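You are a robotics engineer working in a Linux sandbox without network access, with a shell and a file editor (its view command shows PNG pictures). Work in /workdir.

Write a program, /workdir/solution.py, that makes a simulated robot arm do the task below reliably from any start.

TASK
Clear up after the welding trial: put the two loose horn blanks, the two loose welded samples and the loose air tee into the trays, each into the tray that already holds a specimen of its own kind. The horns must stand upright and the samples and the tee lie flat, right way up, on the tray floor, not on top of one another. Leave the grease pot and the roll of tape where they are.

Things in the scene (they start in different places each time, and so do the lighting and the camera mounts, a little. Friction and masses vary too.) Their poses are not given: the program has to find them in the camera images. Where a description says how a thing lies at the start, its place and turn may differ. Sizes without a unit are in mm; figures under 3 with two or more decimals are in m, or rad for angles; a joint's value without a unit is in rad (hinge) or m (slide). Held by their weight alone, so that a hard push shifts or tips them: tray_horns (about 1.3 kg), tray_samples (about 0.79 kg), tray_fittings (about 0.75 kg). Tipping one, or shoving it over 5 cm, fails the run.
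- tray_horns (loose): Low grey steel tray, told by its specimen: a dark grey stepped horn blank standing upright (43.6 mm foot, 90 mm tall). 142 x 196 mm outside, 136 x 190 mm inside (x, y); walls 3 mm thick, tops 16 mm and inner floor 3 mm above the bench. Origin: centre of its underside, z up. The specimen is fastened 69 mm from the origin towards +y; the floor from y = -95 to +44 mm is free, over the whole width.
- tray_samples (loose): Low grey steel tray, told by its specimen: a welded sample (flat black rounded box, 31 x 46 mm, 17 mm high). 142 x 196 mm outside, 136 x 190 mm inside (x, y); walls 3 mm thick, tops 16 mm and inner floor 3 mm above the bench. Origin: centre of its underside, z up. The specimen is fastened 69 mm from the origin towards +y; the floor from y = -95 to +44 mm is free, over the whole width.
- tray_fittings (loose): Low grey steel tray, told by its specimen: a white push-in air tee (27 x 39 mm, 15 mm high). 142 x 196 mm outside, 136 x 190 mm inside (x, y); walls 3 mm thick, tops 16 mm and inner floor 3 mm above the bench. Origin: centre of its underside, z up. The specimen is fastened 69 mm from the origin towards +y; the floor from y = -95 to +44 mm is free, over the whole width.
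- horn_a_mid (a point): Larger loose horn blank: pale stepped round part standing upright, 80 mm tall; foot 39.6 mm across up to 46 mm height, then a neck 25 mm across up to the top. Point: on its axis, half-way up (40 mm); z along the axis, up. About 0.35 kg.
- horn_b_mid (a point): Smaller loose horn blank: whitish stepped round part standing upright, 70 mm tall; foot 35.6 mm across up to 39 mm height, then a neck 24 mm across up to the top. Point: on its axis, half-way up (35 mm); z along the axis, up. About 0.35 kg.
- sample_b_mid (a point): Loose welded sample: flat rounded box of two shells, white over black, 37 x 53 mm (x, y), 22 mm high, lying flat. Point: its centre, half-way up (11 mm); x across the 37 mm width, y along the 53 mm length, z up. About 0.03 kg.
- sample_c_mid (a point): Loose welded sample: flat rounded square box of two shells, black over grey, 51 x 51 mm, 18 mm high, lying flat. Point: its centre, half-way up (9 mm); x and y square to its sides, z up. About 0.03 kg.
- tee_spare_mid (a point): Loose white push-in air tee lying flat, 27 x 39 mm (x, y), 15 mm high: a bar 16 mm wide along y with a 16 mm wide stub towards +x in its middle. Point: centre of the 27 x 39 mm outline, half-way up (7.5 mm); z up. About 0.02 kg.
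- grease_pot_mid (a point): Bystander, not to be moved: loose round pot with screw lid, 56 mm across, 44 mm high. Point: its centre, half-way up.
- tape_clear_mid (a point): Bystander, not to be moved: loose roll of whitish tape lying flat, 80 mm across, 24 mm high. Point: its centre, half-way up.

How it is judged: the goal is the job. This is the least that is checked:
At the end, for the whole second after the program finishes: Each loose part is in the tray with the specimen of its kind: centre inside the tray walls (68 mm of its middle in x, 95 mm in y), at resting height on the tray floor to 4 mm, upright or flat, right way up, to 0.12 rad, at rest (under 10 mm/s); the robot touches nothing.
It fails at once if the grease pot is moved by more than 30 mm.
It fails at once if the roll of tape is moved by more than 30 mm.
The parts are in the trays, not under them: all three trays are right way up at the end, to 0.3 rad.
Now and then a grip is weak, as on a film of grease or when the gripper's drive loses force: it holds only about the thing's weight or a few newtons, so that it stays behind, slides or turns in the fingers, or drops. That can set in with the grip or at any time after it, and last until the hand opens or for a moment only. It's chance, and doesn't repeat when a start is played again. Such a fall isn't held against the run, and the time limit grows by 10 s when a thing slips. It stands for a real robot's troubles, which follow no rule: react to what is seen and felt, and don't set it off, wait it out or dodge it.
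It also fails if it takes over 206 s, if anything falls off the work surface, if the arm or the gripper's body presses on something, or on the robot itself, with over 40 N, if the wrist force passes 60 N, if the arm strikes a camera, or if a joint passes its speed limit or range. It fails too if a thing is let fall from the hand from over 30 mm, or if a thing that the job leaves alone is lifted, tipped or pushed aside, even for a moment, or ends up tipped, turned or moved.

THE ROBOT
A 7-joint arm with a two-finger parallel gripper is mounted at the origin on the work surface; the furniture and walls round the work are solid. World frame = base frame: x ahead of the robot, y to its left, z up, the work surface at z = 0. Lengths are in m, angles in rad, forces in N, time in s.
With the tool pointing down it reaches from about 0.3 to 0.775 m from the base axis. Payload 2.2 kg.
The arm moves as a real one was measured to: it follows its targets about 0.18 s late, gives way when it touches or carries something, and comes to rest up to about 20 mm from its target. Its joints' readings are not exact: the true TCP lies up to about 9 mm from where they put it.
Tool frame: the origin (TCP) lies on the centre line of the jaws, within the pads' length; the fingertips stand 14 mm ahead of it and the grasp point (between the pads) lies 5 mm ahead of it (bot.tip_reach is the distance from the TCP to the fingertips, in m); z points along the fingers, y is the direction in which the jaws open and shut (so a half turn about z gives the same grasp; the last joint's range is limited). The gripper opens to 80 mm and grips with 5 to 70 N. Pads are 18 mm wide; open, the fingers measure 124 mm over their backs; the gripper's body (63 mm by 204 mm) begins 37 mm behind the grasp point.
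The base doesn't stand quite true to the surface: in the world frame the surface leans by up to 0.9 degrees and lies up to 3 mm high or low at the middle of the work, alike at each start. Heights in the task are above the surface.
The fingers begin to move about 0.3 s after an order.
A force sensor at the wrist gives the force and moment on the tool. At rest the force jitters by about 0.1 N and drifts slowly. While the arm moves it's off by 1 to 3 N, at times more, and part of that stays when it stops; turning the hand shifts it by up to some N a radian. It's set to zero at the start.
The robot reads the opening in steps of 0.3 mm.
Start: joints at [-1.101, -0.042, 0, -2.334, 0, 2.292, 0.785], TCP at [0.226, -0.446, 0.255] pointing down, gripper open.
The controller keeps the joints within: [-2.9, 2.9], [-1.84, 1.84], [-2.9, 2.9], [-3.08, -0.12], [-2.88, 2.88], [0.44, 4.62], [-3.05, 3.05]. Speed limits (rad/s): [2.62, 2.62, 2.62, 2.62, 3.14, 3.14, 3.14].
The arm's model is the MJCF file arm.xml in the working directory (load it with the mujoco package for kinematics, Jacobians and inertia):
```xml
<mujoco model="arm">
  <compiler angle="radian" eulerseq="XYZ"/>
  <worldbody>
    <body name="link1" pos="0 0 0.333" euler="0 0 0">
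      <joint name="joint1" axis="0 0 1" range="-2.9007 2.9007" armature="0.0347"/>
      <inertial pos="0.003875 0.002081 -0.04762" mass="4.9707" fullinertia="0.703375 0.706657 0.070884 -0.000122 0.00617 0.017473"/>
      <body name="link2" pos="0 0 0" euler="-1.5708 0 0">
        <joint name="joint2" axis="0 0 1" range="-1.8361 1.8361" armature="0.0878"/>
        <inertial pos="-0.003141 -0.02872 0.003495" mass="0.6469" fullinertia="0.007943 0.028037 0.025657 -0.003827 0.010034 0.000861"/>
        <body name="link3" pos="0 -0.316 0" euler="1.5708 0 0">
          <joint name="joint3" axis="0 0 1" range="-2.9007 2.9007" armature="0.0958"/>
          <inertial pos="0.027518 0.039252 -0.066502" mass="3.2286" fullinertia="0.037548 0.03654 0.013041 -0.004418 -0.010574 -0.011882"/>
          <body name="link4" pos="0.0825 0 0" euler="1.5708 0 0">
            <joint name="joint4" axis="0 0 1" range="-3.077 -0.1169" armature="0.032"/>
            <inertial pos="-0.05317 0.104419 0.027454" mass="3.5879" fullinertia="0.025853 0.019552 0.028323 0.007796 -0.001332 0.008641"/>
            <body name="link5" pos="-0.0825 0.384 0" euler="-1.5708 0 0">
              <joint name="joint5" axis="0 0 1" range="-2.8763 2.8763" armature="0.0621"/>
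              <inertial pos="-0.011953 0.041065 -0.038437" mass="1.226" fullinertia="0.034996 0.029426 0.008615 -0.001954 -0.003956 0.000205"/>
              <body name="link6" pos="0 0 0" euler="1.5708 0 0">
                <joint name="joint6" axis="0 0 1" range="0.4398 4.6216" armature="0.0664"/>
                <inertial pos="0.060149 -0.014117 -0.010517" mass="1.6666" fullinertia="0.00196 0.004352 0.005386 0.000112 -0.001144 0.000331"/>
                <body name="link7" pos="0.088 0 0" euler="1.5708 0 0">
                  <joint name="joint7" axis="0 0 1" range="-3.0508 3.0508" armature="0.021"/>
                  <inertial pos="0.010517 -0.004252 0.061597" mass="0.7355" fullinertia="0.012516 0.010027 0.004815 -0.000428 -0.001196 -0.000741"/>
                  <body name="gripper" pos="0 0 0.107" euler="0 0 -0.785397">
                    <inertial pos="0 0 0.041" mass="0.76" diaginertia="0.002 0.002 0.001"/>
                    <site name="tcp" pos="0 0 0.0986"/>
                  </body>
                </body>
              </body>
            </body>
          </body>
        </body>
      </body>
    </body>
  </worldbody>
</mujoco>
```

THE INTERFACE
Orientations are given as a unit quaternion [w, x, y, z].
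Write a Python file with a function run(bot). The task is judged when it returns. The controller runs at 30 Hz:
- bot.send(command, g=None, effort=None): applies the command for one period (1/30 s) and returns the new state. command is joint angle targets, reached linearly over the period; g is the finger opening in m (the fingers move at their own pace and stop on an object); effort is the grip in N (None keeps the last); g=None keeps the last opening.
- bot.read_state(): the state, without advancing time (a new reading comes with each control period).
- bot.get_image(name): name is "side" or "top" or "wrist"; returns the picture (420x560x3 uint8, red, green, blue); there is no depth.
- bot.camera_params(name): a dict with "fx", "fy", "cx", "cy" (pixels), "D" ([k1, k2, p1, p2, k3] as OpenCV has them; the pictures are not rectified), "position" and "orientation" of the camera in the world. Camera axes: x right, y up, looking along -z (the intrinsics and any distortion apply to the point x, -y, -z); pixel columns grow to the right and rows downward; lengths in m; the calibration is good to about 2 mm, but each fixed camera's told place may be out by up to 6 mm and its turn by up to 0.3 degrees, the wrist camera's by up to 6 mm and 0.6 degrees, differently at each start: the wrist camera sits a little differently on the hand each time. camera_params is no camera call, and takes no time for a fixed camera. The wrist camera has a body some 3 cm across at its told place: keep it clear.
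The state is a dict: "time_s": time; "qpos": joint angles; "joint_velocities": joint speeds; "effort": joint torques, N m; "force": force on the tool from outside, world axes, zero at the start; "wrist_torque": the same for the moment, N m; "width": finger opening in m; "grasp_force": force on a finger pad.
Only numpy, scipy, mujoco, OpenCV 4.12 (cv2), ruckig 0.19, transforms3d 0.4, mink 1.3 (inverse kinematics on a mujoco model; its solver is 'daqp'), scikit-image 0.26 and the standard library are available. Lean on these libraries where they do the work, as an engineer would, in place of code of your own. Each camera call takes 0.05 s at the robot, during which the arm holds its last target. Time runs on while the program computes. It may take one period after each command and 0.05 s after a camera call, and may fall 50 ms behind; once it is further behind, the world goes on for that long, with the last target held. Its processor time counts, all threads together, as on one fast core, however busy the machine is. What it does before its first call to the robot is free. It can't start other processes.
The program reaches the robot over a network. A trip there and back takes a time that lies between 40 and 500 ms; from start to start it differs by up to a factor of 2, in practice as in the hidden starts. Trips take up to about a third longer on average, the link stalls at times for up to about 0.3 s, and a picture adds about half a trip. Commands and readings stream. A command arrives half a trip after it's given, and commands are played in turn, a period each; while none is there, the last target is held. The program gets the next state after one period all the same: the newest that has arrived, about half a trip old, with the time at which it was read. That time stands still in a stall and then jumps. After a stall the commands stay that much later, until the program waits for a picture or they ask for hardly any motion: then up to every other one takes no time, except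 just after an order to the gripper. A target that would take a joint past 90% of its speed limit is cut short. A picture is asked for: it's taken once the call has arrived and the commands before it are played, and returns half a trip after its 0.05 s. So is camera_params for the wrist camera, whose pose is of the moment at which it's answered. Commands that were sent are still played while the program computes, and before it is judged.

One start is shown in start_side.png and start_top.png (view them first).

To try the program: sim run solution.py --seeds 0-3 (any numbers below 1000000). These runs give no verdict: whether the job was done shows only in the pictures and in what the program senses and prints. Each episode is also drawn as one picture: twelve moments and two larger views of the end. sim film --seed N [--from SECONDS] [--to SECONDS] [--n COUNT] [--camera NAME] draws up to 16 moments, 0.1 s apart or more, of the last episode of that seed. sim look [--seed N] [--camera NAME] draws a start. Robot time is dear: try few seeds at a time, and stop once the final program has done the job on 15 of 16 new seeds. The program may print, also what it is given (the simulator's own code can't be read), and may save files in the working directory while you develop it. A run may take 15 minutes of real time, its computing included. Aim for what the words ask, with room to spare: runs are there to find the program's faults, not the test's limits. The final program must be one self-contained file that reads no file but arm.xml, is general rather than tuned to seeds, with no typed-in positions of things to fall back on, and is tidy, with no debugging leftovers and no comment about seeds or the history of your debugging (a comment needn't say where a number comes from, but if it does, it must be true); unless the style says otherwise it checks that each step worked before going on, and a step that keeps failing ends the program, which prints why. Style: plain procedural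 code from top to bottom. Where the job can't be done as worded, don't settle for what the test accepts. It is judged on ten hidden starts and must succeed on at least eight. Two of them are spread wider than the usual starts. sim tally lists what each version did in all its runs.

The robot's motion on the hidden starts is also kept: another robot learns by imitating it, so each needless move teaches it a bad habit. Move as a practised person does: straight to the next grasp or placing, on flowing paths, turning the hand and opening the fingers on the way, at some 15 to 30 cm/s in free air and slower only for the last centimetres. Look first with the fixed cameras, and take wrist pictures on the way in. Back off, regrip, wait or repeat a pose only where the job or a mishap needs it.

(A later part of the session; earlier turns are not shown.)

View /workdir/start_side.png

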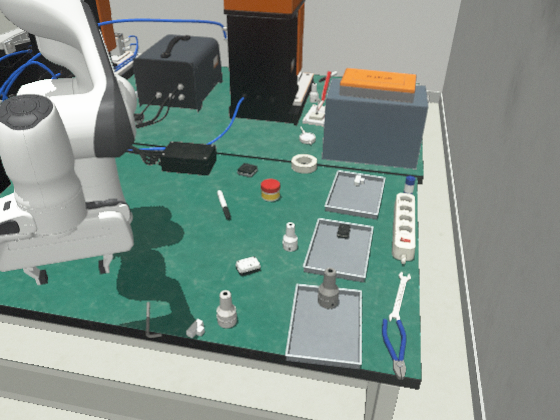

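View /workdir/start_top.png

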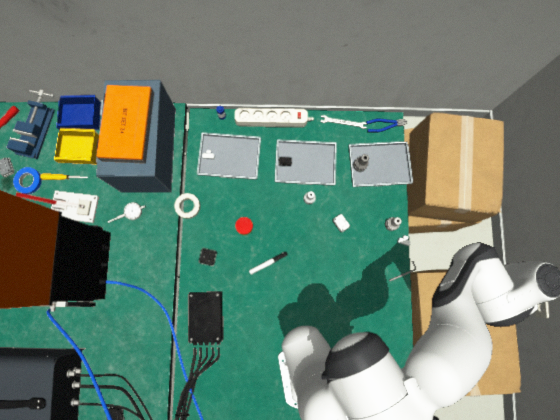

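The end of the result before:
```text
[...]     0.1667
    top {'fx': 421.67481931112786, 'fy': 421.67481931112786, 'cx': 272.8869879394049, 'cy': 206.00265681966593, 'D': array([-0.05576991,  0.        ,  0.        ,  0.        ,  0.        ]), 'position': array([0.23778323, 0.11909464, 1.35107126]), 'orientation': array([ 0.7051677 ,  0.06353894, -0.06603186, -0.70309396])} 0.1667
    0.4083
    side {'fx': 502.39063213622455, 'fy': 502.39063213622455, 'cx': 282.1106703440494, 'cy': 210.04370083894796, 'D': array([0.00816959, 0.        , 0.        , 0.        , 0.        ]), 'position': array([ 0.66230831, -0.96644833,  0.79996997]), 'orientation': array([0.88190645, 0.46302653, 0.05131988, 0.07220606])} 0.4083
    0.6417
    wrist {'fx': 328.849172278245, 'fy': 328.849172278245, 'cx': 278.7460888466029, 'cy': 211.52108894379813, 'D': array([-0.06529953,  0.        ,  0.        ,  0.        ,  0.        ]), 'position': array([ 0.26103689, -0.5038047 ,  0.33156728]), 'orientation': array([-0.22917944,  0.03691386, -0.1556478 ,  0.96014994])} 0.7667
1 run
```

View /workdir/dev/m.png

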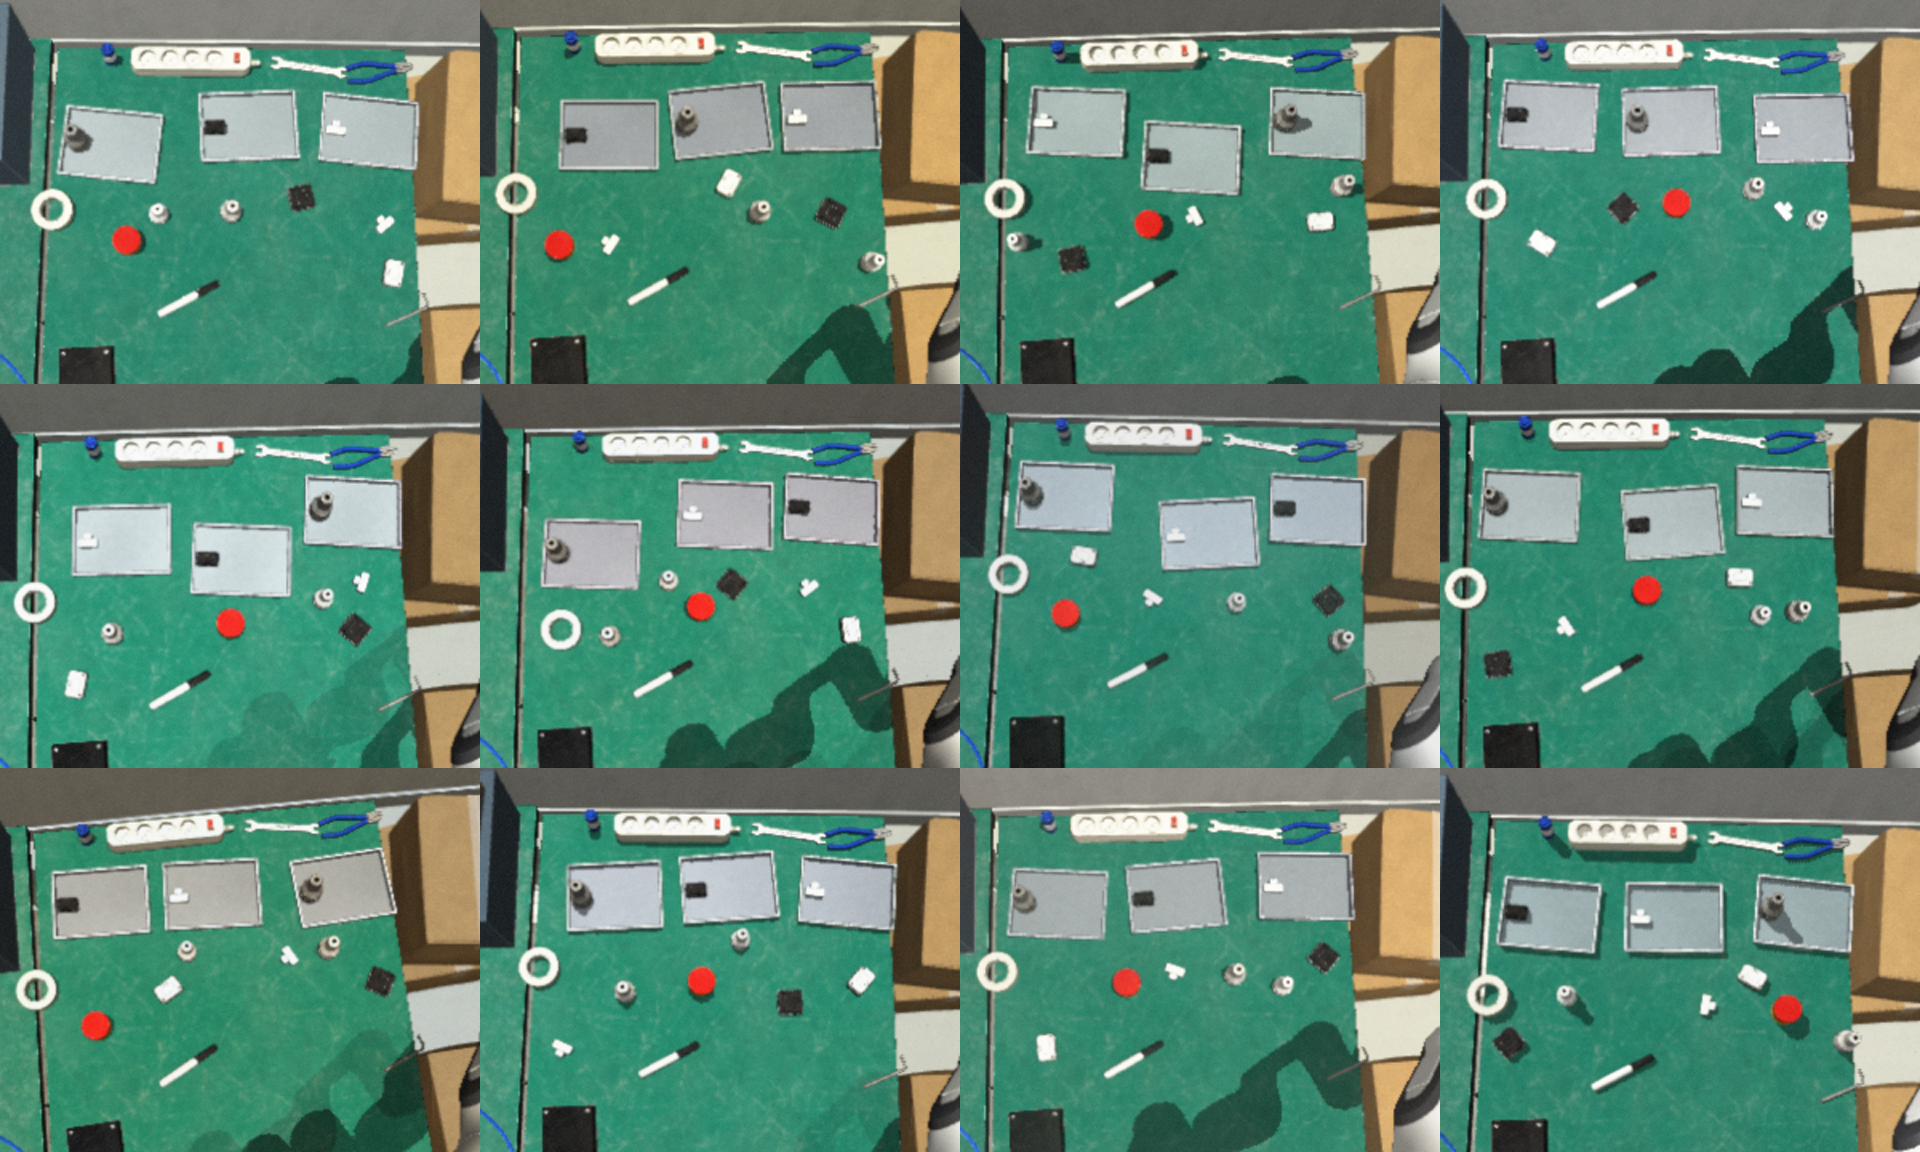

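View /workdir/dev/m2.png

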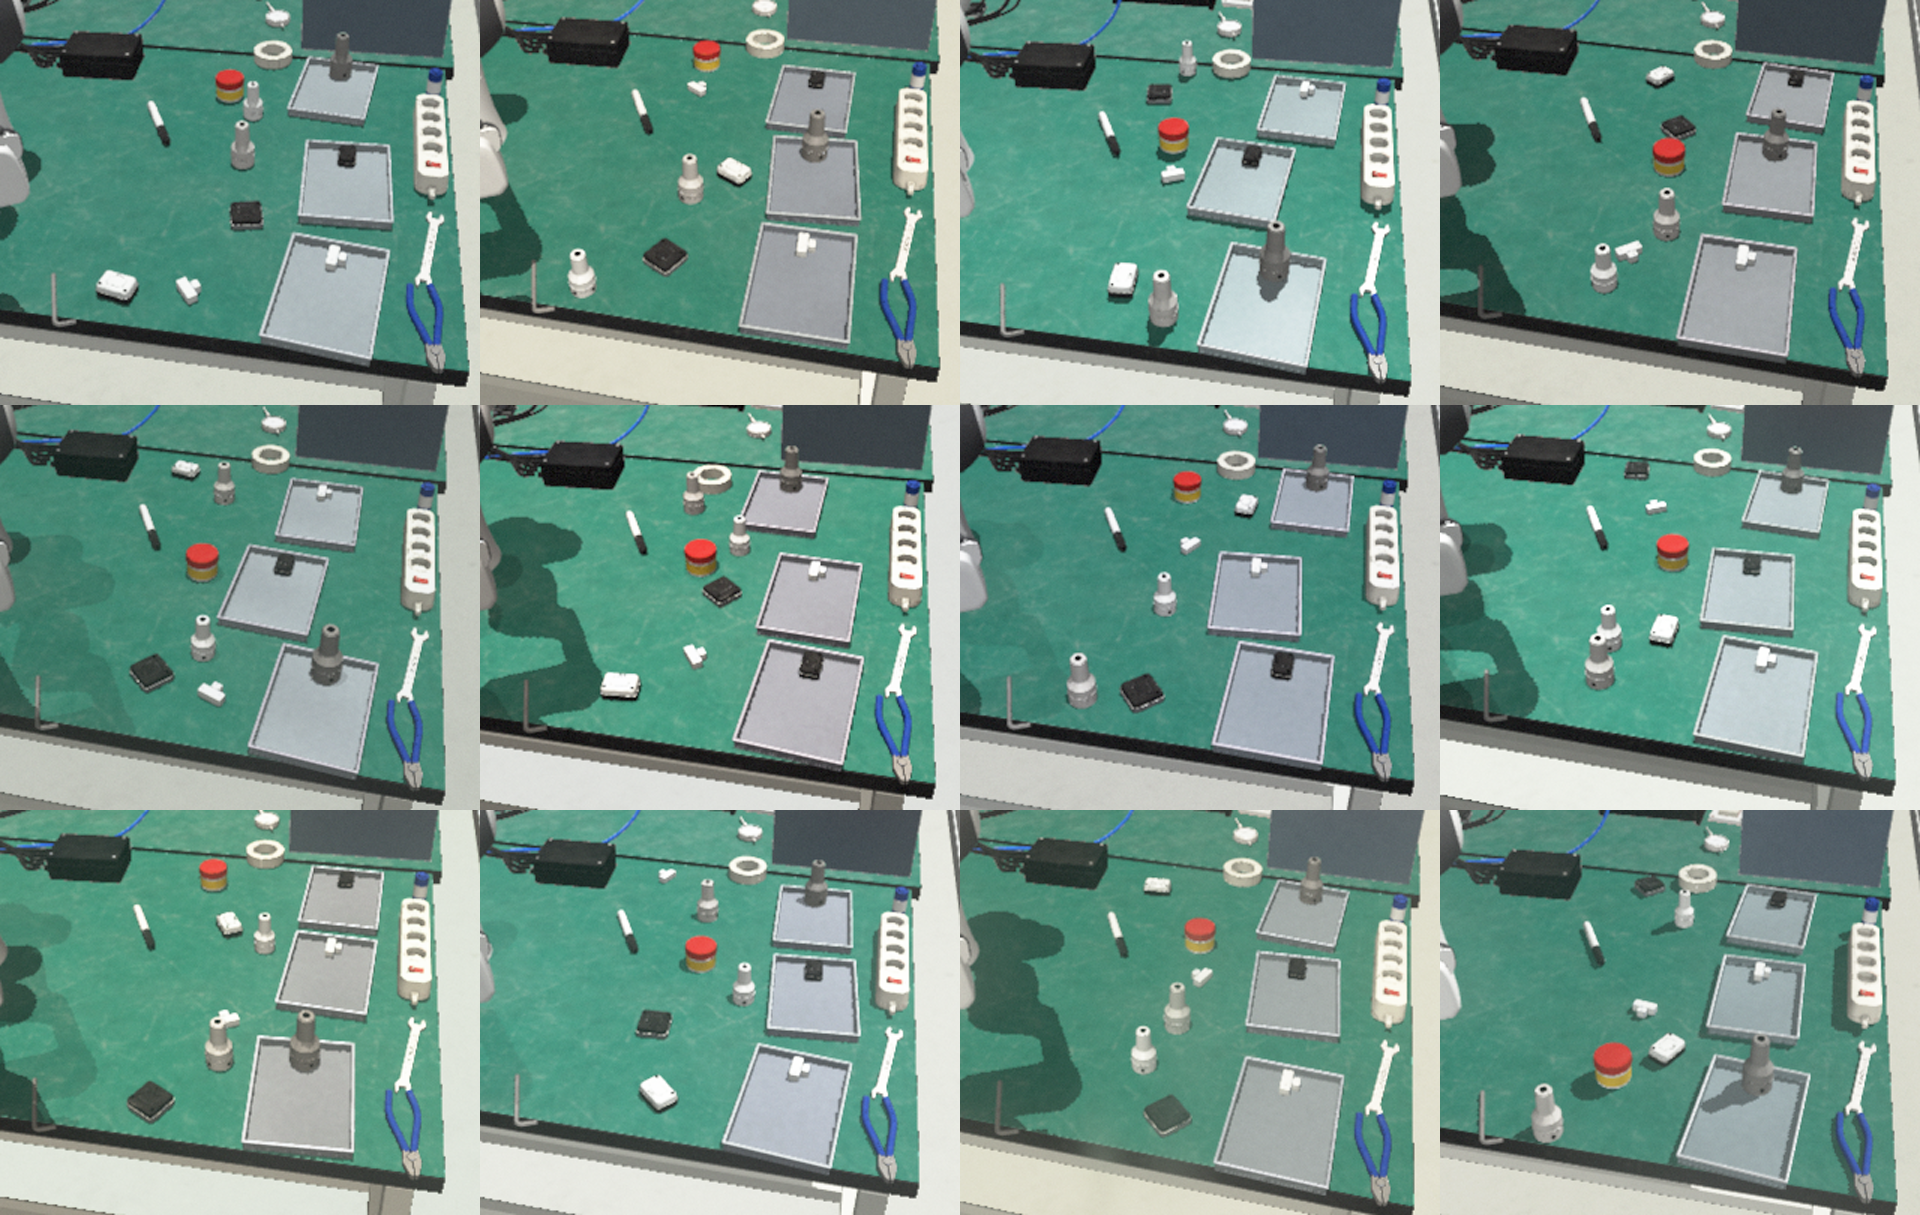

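```bash
cd /workdir; sed -i 's/; print(d\[.s.\].*$//; s/; print(bot.read_state()\[.time_s.\])//; s/; print(n,d.*$/; print(n,bot.read_state()["time_s"],d[n+"_p"]["position"])/' dev/cap.py; sim run dev/cap.py --seeds 1-7 | grep -v peaks; ls data/*.pkl
cat > dev/rect.py <<'E'
import pickle,cv2,numpy as np,sys
from scipy.spatial.transform import Rotation as Ro
def proj(p,P):
    R=Ro.from_quat(np.roll(p['orientation'],-1)).as_matrix()@np.diag([1,-1,-1])
    c=(P-p['position'])@R; x=c[...,:2]/c[...,2:]; x=x*(1+p['D'][0]*(x**2).sum(-1,keepdims=True))
    return x*[p['fx'],p['fy']]+[p['cx'],p['cy']]
d=pickle.load(open('data/cap_0.pkl','rb'))
X,Y=np.meshgrid(np.arange(.95,0.05,-.001),np.arange(.75,-.55,-.001),indexing='ij')
uv=proj(d['top_p'],np.stack([X,Y,0*X],-1)).astype('f4')
im=cv2.remap(d['top'],uv[...,0],uv[...,1],cv2.INTER_CUBIC)[...,::-1].copy()
for x in np.arange(.1,.95,.1): r=int((.95-x)*1000); cv2.line(im,(0,r),(1300,r),(0,255,255),1); cv2.putText(im,'%.1f'%x,(0,r),0,.6,(0,255,255),2)
for y in np.arange(-.5,.75,.1): r=int((.75-y)*1000); cv2.line(im,(r,0),(r,900),(0,255,255),1); cv2.putText(im,'%.1f'%y,(r,20),0,.6,(0,255,255),2)
cv2.imwrite('dev/m.png',im)
E
python dev/rect.py
```

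View /workdir/dev/m.png

```text
seed 1: ran (2.07 s)
  printed:
    top 0.15 [0.23753812 0.10839767 1.34660387]
    side 0.3917 [ 0.68000103 -0.96142372  0.82308129]
    wrist 0.725 [ 0.2610384  -0.50380427  0.33156858]
seed 2: ran (2.14 s)
  printed:
    top 0.2333 [0.22394788 0.10091431 1.37554867]
    side 0.45 [ 0.68505663 -0.96648339  0.81815141]
    wrist 0.7833 [ 0.26104555 -0.50379871  0.33156694]
seed 3: ran (2.25 s)
  printed:
    top 0.1917 [0.23917378 0.10048089 1.37039353]
    side 0.4833 [ 0.66199376 -0.96894474  0.81496136]
    wrist 0.875 [ 0.26103994 -0.50380322  0.33156858]
seed 4: ran (2.37 s)
  printed:
    top 0.2333 [0.23971196 0.10659954 1.34319377]
    side 0.525 [ 0.66902096 -0.96015248  0.82369393]
    wrist 0.9917 [ 0.26103636 -0.50380583  0.33156904]
seed 5: ran (2.19 s)
  printed:
    top 0.1167 [0.21427445 0.10682693 1.37332331]
    side 0.5083 [ 0.69088944 -0.97163787  0.80892399]
    wrist 0.8417 [ 0.26104486 -0.50379887  0.33156632]
seed 6: ran (2.57 s)
  printed:
    top 0.225 [0.22205877 0.08810455 1.37421103]
    side 0.5417 [ 0.66527164 -0.97147433  0.82418284]
    wrist 1.175 [ 0.26103857 -0.50380432  0.33156902]
seed 7: ran (2.38 s)
  printed:
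    top 0.2167 [0.23884242 0.1173186  1.34330607]
    side 0.5417 [ 0.66408067 -0.9854723   0.7942459 ]
    wrist 1.0 [ 0.26103744 -0.50380654  0.33157242]
7 run
data/cap_0.pkl
data/cap_1.pkl
data/cap_2.pkl
data/cap_3.pkl
data/cap_4.pkl
data/cap_5.pkl
data/cap_6.pkl
data/cap_7.pkl
```

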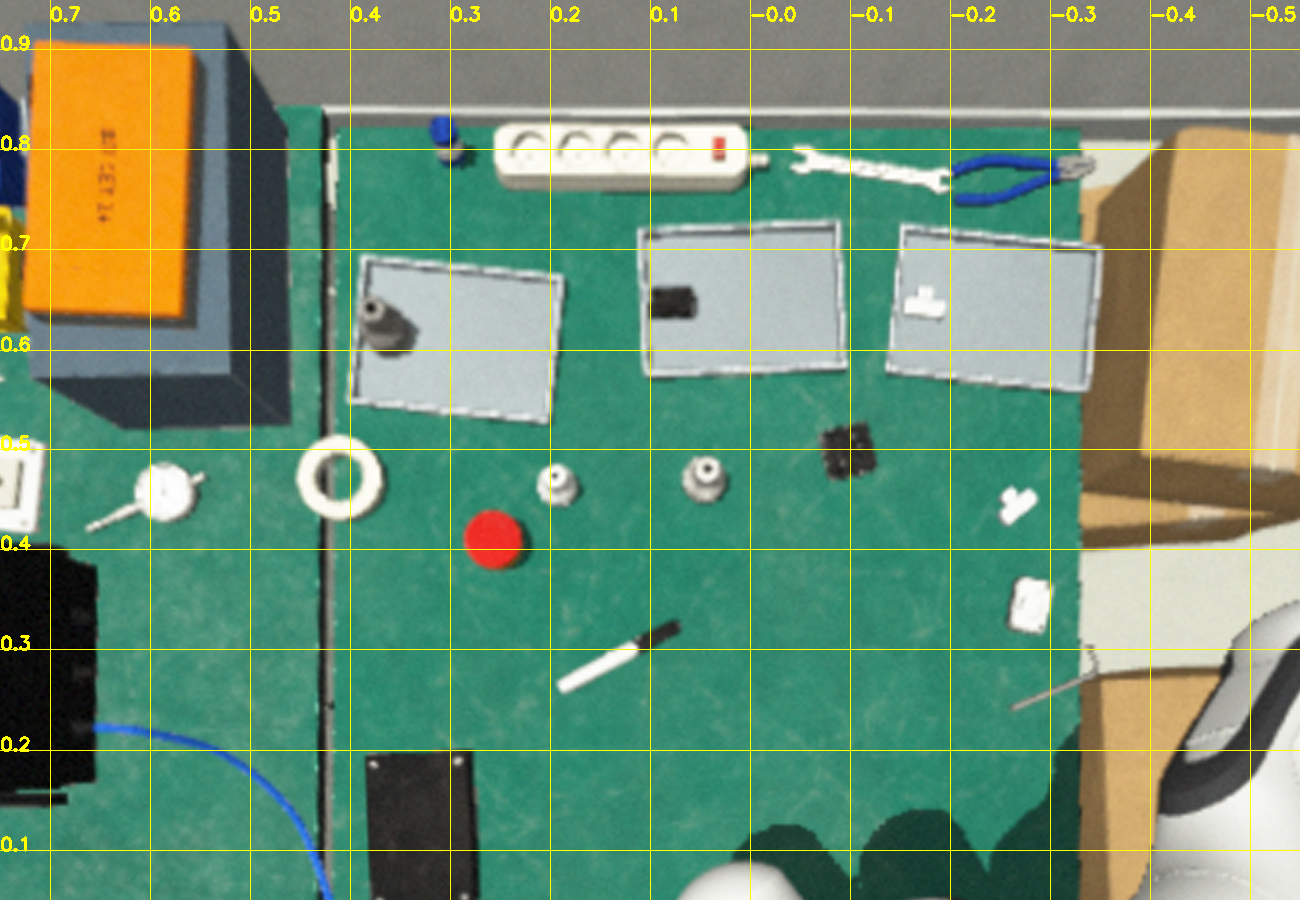

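```bash
cd /workdir; cat > dev/exp1.py <<'E'
import pickle,glob
import numpy as np, mujoco
from scipy.spatial.transform import Rotation as Ro
M=mujoco.MjModel.from_xml_path('arm.xml'); D=mujoco.MjData(M)
def fk(q):
    D.qpos[:]=q; mujoco.mj_kinematics(M,D); return D.site_xpos[0].copy(), D.site_xmat[0].reshape(3,3).copy()
def ik(p,R,q):
    q=q.copy(); J=np.zeros((6,7))
    for _ in range(6):
        a,B=fk(q); mujoco.mj_comPos(M,D); mujoco.mj_jacSite(M,D,J[:3],J[3:],0)
        e=np.r_[p-a,Ro.from_matrix(R@B.T).as_rotvec()]
        Ji=np.linalg.pinv(J); n=np.zeros(7); n[2]=-q[2]*.5
        q+=Ji@e+n-Ji@J@n
    return q
def down(y): return Ro.from_euler('z',y).as_matrix()@np.diag([1,-1,-1.])
def run(bot):
    log=[];shots=[]
    s=bot.read_state(); q=s['qpos'].copy(); p,R=fk(q); yaw=np.arctan2(R[1,0],R[0,0]); print(p,yaw)
    st=dict(q=q,p=p,yaw=yaw)
    def step(g=None):
        s=bot.send(st['q'],g); log.append((st['q'].copy(),s)); return s
    def go(p1,y1,T,stop=None):
        p0,y0=st['p'],st['yaw']; n=int(T*30)
        for i in range(1,n+1):
            u=i/n
            if not stop: u=u**3*(10-15*u+6*u*u)
            st['p']=p0+(np.array(p1)-p0)*u; st['yaw']=y0+(y1-y0)*u
            st['q']=ik(st['p'],down(st['yaw']),st['q']); s=step()
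            if stop and s['force'][2]>stop: break
    def hold(T,g=None):
        for _ in range(int(T*30)): s=step(g)
        return s
    def shot():
        im=bot.get_image('wrist'); s=bot.read_state(); c=bot.camera_params('wrist'); shots.append((im,s,c,len(log)))
        a,B=fk(s['qpos']); print(np.round(st['p'],3),round(st['yaw'],2),'err',np.round((a-st['p'])*1e3,1),'rot',np.round(Ro.from_matrix(B@down(st['yaw']).T).as_rotvec(),3),'dq',np.round(s['qpos']-st['q'],4),'F',np.round(s['force'],1))
    top=(bot.get_image('top'),bot.camera_params('top'),bot.get_image('side'),bot.camera_params('side'))
    shot()
    for P,y,T in [((.42,-.25,.14),0,1.8),((.48,-.1,.12),.6,1.2),((.46,.05,.15),-.8,1.2),((.46,.2,.15),0,1.2),((.62,.26,.16),1.2,1.4),((.64,0,.12),0,1.5),((.38,-.08,.12),0,1.5)]:
        go(P,y,T); hold(.8); shot()
    hold(1.5,.04); shot(); hold(1.2,0.0); shot()
    go((.38,-.08,.05),0,.8); go((.38,-.08,-.03),0,3,stop=15); hold(.6); shot()
    go((.38,-.08,.1),0,1); hold(1.5,.08)
    k=len(glob.glob('/workdir/data/exp_*'))
    pickle.dump((log,shots,top),open(f'/workdir/data/exp_{k}.pkl','wb'))
E
sim run dev/exp1.py --seeds 0
python -c "
import cv2,numpy as np,pickle
log,shots,top=pickle.load(open('data/exp_0.pkl','rb'))
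ims=[s[0][...,::-1] for s in shots]; ims+=[ims[0]*0]*(12-len(ims))
cv2.imwrite('dev/m.png',np.vstack([np.hstack(ims[i:i+3]) for i in (0,3,6,9)]))"
```

View /workdir/dev/m.png

```text
seed 0: ran (30.34 s)
  peaks (forces smoothed over 0.04 s; joint_speed as a share of its limit): {'wrist_N': 28.95, 'joint_speed': 0.72}
  printed:
    [ 0.22597511 -0.44507765  0.25349277] -1.1010053169965355
    [ 0.226 -0.445  0.253] -1.1 err [-0. -0. -0.] rot [ 0.003  0.001 -0.   ] dq [ 0.  0. -0. -0. -0.  0. -0.] F [-0.1  0.   0.1]
    [ 0.42 -0.25  0.14] 0.0 err [-5.5  5.6 -1.8] rot [ 0.004  0.006 -0.02 ] dq [ 0.0009 -0.0108  0.0031 -0.0205  0.      0.0021  0.0241] F [-0.9 -0.2 -0. ]
    [ 0.48 -0.1   0.12] 0.6 err [-6.7  5.  -1.2] rot [ 0.002  0.008 -0.019] dq [ 0.0039 -0.0112  0.0032 -0.0199  0.      0.0007  0.0258] F [-1.2 -0.7 -0.1]
    [0.46 0.05 0.15] -0.8 err [ 5.3  1.9 -8.8] rot [ 0.    -0.003  0.02 ] dq [ 0.0013  0.0342  0.0014  0.0145  0.      0.023  -0.0175] F [-0.2  0.2 -0.1]
    [0.46 0.2  0.15] 0.0 err [-5.1 -0.1 -3.8] rot [ 0.005 -0.011 -0.02 ] dq [ 0.002  -0.0055  0.0019 -0.0257  0.      0.0328  0.024 ] F [-0.9 -0.4  0. ]
    [0.62 0.26 0.16] 1.2 err [-4.9  1.7 -5. ] rot [ 0.004 -0.011 -0.019] dq [ 0.0071 -0.0081 -0.002  -0.0315  0.      0.0353  0.0249] F [-0.9 -1.4 -0. ]
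    [0.64 0.   0.12] 0.0 err [ 0.5 -1.2 -2.9] rot [-0.007  0.011  0.019] dq [ 0.0118  0.0105 -0.0134  0.012  -0.     -0.0122 -0.0189] F [-0.9 -0.3 -0.1]
    [ 0.38 -0.08  0.12] 0.0 err [ 2.5  1.7 -6.7] rot [ 0.003  0.018 -0.019] dq [ 0.0191  0.0305 -0.0135  0.0188  0.     -0.0062  0.0251] F [-0.7 -0.3  0.1]
    [ 0.38 -0.08  0.12] 0.0 err [ 2.5  1.7 -6.7] rot [ 0.003  0.018 -0.019] dq [ 0.0191  0.0305 -0.0135  0.0188  0.     -0.0062  0.0251] F [-0.7 -0.3  0.1]
    [ 0.38 -0.08  0.12] 0.0 err [ 2.5  1.7 -6.7] rot [ 0.003  0.018 -0.019] dq [ 0.0191  0.0305 -0.0135  0.0188  0.     -0.0062  0.0251] F [-0.8 -0.2  0.1]
    [ 0.38  -0.08  -0.008] 0.0 err [-6.8  2.5 26.9] rot [-0.005 -0.003 -0.019] dq [ 1.910e-02 -1.075e-01 -1.340e-02 -5.550e-02  1.000e-04 -4.760e-02
      2.500e-02] F [-11.8   2.2  26.8]
seed 0 drawn, picture: /workdir/pics/film_9_0.png
1 run
```

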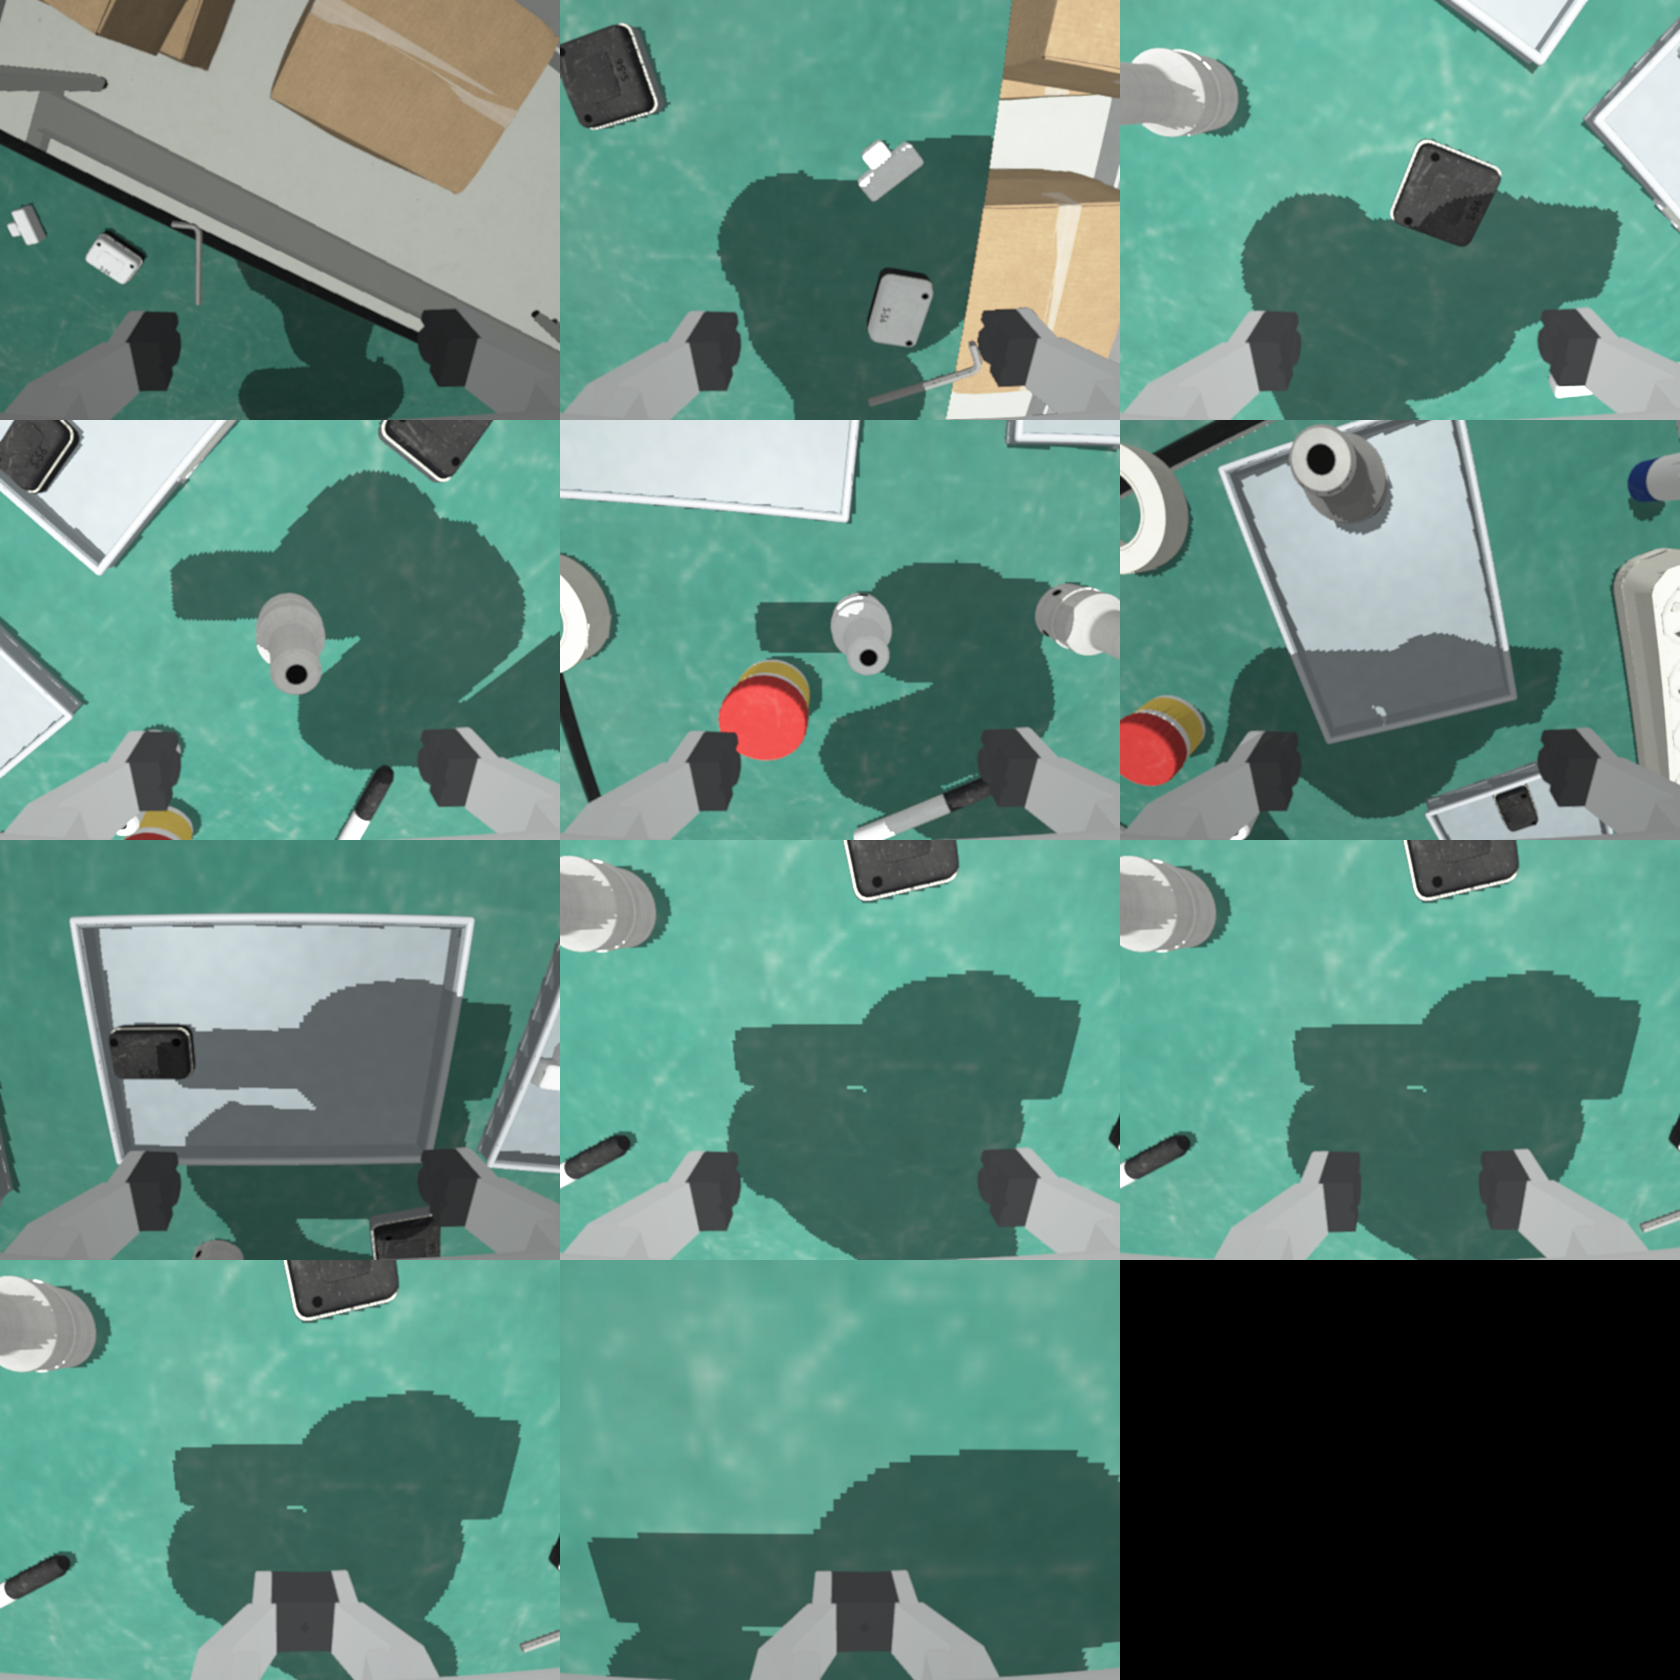

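```bash
cd /workdir; cat > dev/plot.py <<'E'
import cv2,numpy as np
def plot(panels,fn='dev/m.png',W=1800,H=200):
    out=[]
    cols=[(0,0,255),(0,150,0),(255,0,0),(0,0,0),(200,0,200),(0,160,200),(160,160,0)]
    tmin=min(np.min(c[0]) for _,cs in panels for c in cs); tmax=max(np.max(c[0]) for _,cs in panels for c in cs)
    for name,cs in panels:
        im=np.full((H,W,3),255,'u1'); lo=min(np.min(c[1]) for c in cs); hi=max(np.max(c[1]) for c in cs)+1e-9
        for t in np.arange(np.ceil(tmin),tmax): x=int((t-tmin)/(tmax-tmin)*W); cv2.line(im,(x,0),(x,H),(225,)*3); cv2.putText(im,'%d'%t,(x,H-3),0,.35,(0,0,0))
        y=int(H-5-(0-lo)/(hi-lo)*(H-10)); cv2.line(im,(0,y),(W,y),(180,)*3)
        for c,col in zip(cs,cols):
            cv2.polylines(im,[np.c_[(c[0]-tmin)/(tmax-tmin)*W,H-5-(c[1]-lo)/(hi-lo)*(H-10)].astype('i4')],False,col,1,cv2.LINE_AA)
        cv2.putText(im,'%s [%.4f %.4f]'%(name,lo,hi),(5,15),0,.5,(0,0,0)); im[-1]=0; out.append(im)
    cv2.imwrite(fn,np.vstack(out))
E
cat > dev/an1.py <<'E'
import sys; sys.path.insert(0,'dev')
from exp1 import *; from plot import plot
np.set_printoptions(precision=4,suppress=True,linewidth=200)
log,shots,top=pickle.load(open('data/exp_0.pkl','rb'))
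for im,s,c,n in shots:
    p,R=fk(s['qpos']); Rc=Ro.from_quat(np.roll(c['orientation'],-1)).as_matrix()
    print(R.T@(c['position']-p),Ro.from_matrix(R.T@Rc).as_rotvec(), s['time_s']-log[max(n-1,0)][1]['time_s'])
t=np.array([s['time_s'] for _,s in log]);qc=np.array([q for q,_ in log]);q=np.array([s['qpos'] for _,s in log])
i=np.arange(len(t))/30
print(np.round(np.diff(t)[:120],3))
P=[(f'j{j+1} err',[(i[7:],q[7:,j]-qc[:-7,j]),(i[1:],np.diff(qc[:,j])*2)]) for j in range(7)]
P.append(('F',[(i,np.array([s['force'][k] for _,s in log])) for k in range(3)]))
P.append(('w',[(i,np.array([s['width'] for _,s in log]))]))
plot(P,H=170)
for k in range(len(log)-170,len(log)-60,3): print(k,fk(qc[k])[0],fk(q[k])[0],log[k][1]['force'])
E
python dev/an1.py
```

View /workdir/dev/m.png

```text
[ 0.068  -0.0047 -0.0783] [2.0484 2.0508 0.3298] -0.14159999999999995
[ 0.068  -0.0047 -0.0783] [2.0484 2.0508 0.3299] 0.25
[ 0.068  -0.0047 -0.0783] [2.0484 2.0508 0.3299] 0.25
[ 0.068  -0.0047 -0.0783] [2.0484 2.0508 0.3299] 0.2583000000000002
[ 0.068  -0.0047 -0.0783] [2.0484 2.0508 0.3298] 0.2666000000000004
[ 0.068  -0.0047 -0.0783] [2.0484 2.0508 0.3299] 0.25
[ 0.068  -0.0047 -0.0783] [2.0484 2.0508 0.3299] 0.25
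[ 0.068  -0.0047 -0.0783] [2.0484 2.0508 0.3299] 0.34169999999999945
[ 0.068  -0.0047 -0.0783] [2.0484 2.0508 0.3299] 0.21659999999999968
[ 0.068  -0.0047 -0.0783] [2.0484 2.0508 0.3299] 0.23329999999999984
[ 0.068  -0.0047 -0.0783] [2.0484 2.0508 0.3299] 0.29169999999999874
[0.058 0.008 0.033 0.033 0.05  0.042 0.033 0.008 0.05  0.033 0.033 0.033 0.042 0.008 0.033 0.042 0.033 0.042 0.033 0.033 0.025 0.017 0.058 0.017 0.05  0.017 0.025 0.067 0.033 0.008 0.058 0.025 0.025
 0.033 0.042 0.033 0.042 0.017 0.033 0.042 0.033 0.033 0.017 0.033 0.058 0.033 0.025 0.042 0.025 0.033 0.033 0.033 0.033 0.025 0.042 0.042 0.025 0.033 0.033 0.042 0.033 0.017 0.025 0.05  0.042 0.033
 0.025 0.033 0.025 0.033 0.025 0.033 0.058 0.025 0.033 0.033 0.033 0.392 0.05  0.033 0.033 0.033 0.033 0.033 0.042 0.033 0.025 0.025 0.042 0.033 0.042 0.025 0.042 0.033 0.025 0.033 0.033 0.033 0.033
 0.033 0.008 0.033 0.042 0.05  0.025 0.042 0.033 0.033 0.042 0.033 0.033 0.033 0.017 0.05  0.033 0.025 0.033 0.025 0.042 0.042]
555 [ 0.38   -0.08    0.0796] [ 0.3823 -0.0783  0.1129] [-0.4225 -0.0669  0.3037]
558 [ 0.38   -0.08    0.0647] [ 0.3813 -0.0781  0.1095] [-1.3102  0.0409  0.8945]
561 [ 0.38   -0.08    0.0545] [ 0.3801 -0.078   0.1006] [-1.7109 -0.4888  1.4751]
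564 [ 0.38   -0.08    0.0504] [ 0.3791 -0.0779  0.0893] [-0.6301  0.031   0.7773]
567 [ 0.38   -0.08    0.0491] [ 0.376  -0.0774  0.0721] [-1.296  -0.3406 -0.0605]
570 [ 0.38   -0.08    0.0464] [ 0.3728 -0.0769  0.0583] [-1.0432  0.0195 -0.7073]
573 [ 0.38   -0.08    0.0438] [ 0.3714 -0.0768  0.05  ] [-1.3666  0.1323 -0.7205]
576 [ 0.38   -0.08    0.0411] [ 0.372  -0.0769  0.0469] [-0.8854  0.0605 -0.5439]
579 [ 0.38   -0.08    0.0384] [ 0.3729 -0.0771  0.0459] [-0.8339 -0.3702 -0.0941]
582 [ 0.38   -0.08    0.0358] [ 0.3736 -0.0773  0.0449] [-0.8899 -0.2603  0.1521]
585 [ 0.38   -0.08    0.0331] [ 0.3737 -0.0773  0.044 ] [-0.7203 -0.2035  0.0884]
588 [ 0.38   -0.08    0.0304] [ 0.3735 -0.0773  0.0411] [-0.4805 -0.1939  0.1217]
591 [ 0.38   -0.08    0.0278] [ 0.3733 -0.0773  0.0384] [-1.1506 -0.0224 -0.1135]
594 [ 0.38   -0.08    0.0251] [ 0.3733 -0.0773  0.038 ] [-1.0396 -0.1544 -0.3433]
597 [ 0.38   -0.08    0.0224] [ 0.3733 -0.0773  0.038 ] [-1.0396 -0.1544 -0.3433]
600 [ 0.38   -0.08    0.0198] [ 0.3733 -0.0774  0.0307] [-0.9514 -0.565   0.1691]
603 [ 0.38   -0.08    0.0171] [ 0.3734 -0.0774  0.0295] [-1.1259 -0.4419  0.0664]
606 [ 0.38   -0.08    0.0144] [ 0.3735 -0.0775  0.0291] [-1.0711 -0.4458  0.0821]
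609 [ 0.38   -0.08    0.0118] [ 0.3738 -0.0775  0.0278] [-0.9662 -0.0144  0.2486]
612 [ 0.38   -0.08    0.0091] [ 0.3737 -0.0775  0.0258] [-1.3919 -0.483   0.1535]
615 [ 0.38   -0.08    0.0064] [ 0.3735 -0.0775  0.023 ] [-0.8535 -0.305  -0.086 ]
618 [ 0.38   -0.08    0.0038] [ 0.3734 -0.0775  0.0204] [-0.9107 -0.0286 -0.1979]
621 [ 0.38   -0.08    0.0011] [ 0.3734 -0.0776  0.0192] [-3.6237  0.3666  7.7709]
624 [ 0.38   -0.08   -0.0016] [ 0.3735 -0.0776  0.0192] [-5.2803  0.682   9.5943]
627 [ 0.38   -0.08   -0.0042] [ 0.3735 -0.0776  0.0192] [-6.4155  0.9008 12.1057]
630 [ 0.38   -0.08   -0.0069] [ 0.3735 -0.0776  0.0192] [-7.9105  1.4374 14.9711]
633 [ 0.38   -0.08   -0.0078] [ 0.3735 -0.0776  0.0192] [-9.2682  1.705  18.1233]
636 [ 0.38   -0.08   -0.0078] [ 0.3734 -0.0776  0.0191] [-9.9727  1.8455 20.4508]
639 [ 0.38   -0.08   -0.0078] [ 0.3734 -0.0776  0.0191] [-10.6734   1.9395  22.9144]
642 [ 0.38   -0.08   -0.0078] [ 0.3733 -0.0775  0.0191] [-11.3823   2.2807  25.6834]
645 [ 0.38   -0.08   -0.0078] [ 0.3733 -0.0775  0.0191] [-11.7009   2.4021  26.6512]
648 [ 0.38   -0.08   -0.0078] [ 0.3733 -0.0775  0.0191] [-11.7009   2.4021  26.6512]
651 [ 0.38   -0.08   -0.0075] [ 0.3732 -0.0775  0.0191] [-11.8136   2.183   26.8347]
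654 [ 0.38  -0.08  -0.004] [ 0.3732 -0.0775  0.0191] [-11.864    2.2884  26.8256]
657 [ 0.38   -0.08    0.0054] [ 0.3732 -0.0775  0.0191] [-11.7308   2.2413  26.8324]
660 [ 0.38   -0.08    0.0204] [ 0.3732 -0.0775  0.0191] [-11.68     2.1219  26.8871]
663 [ 0.38   -0.08    0.0394] [ 0.3733 -0.0775  0.0191] [-10.8673   2.0176  23.0718]
```

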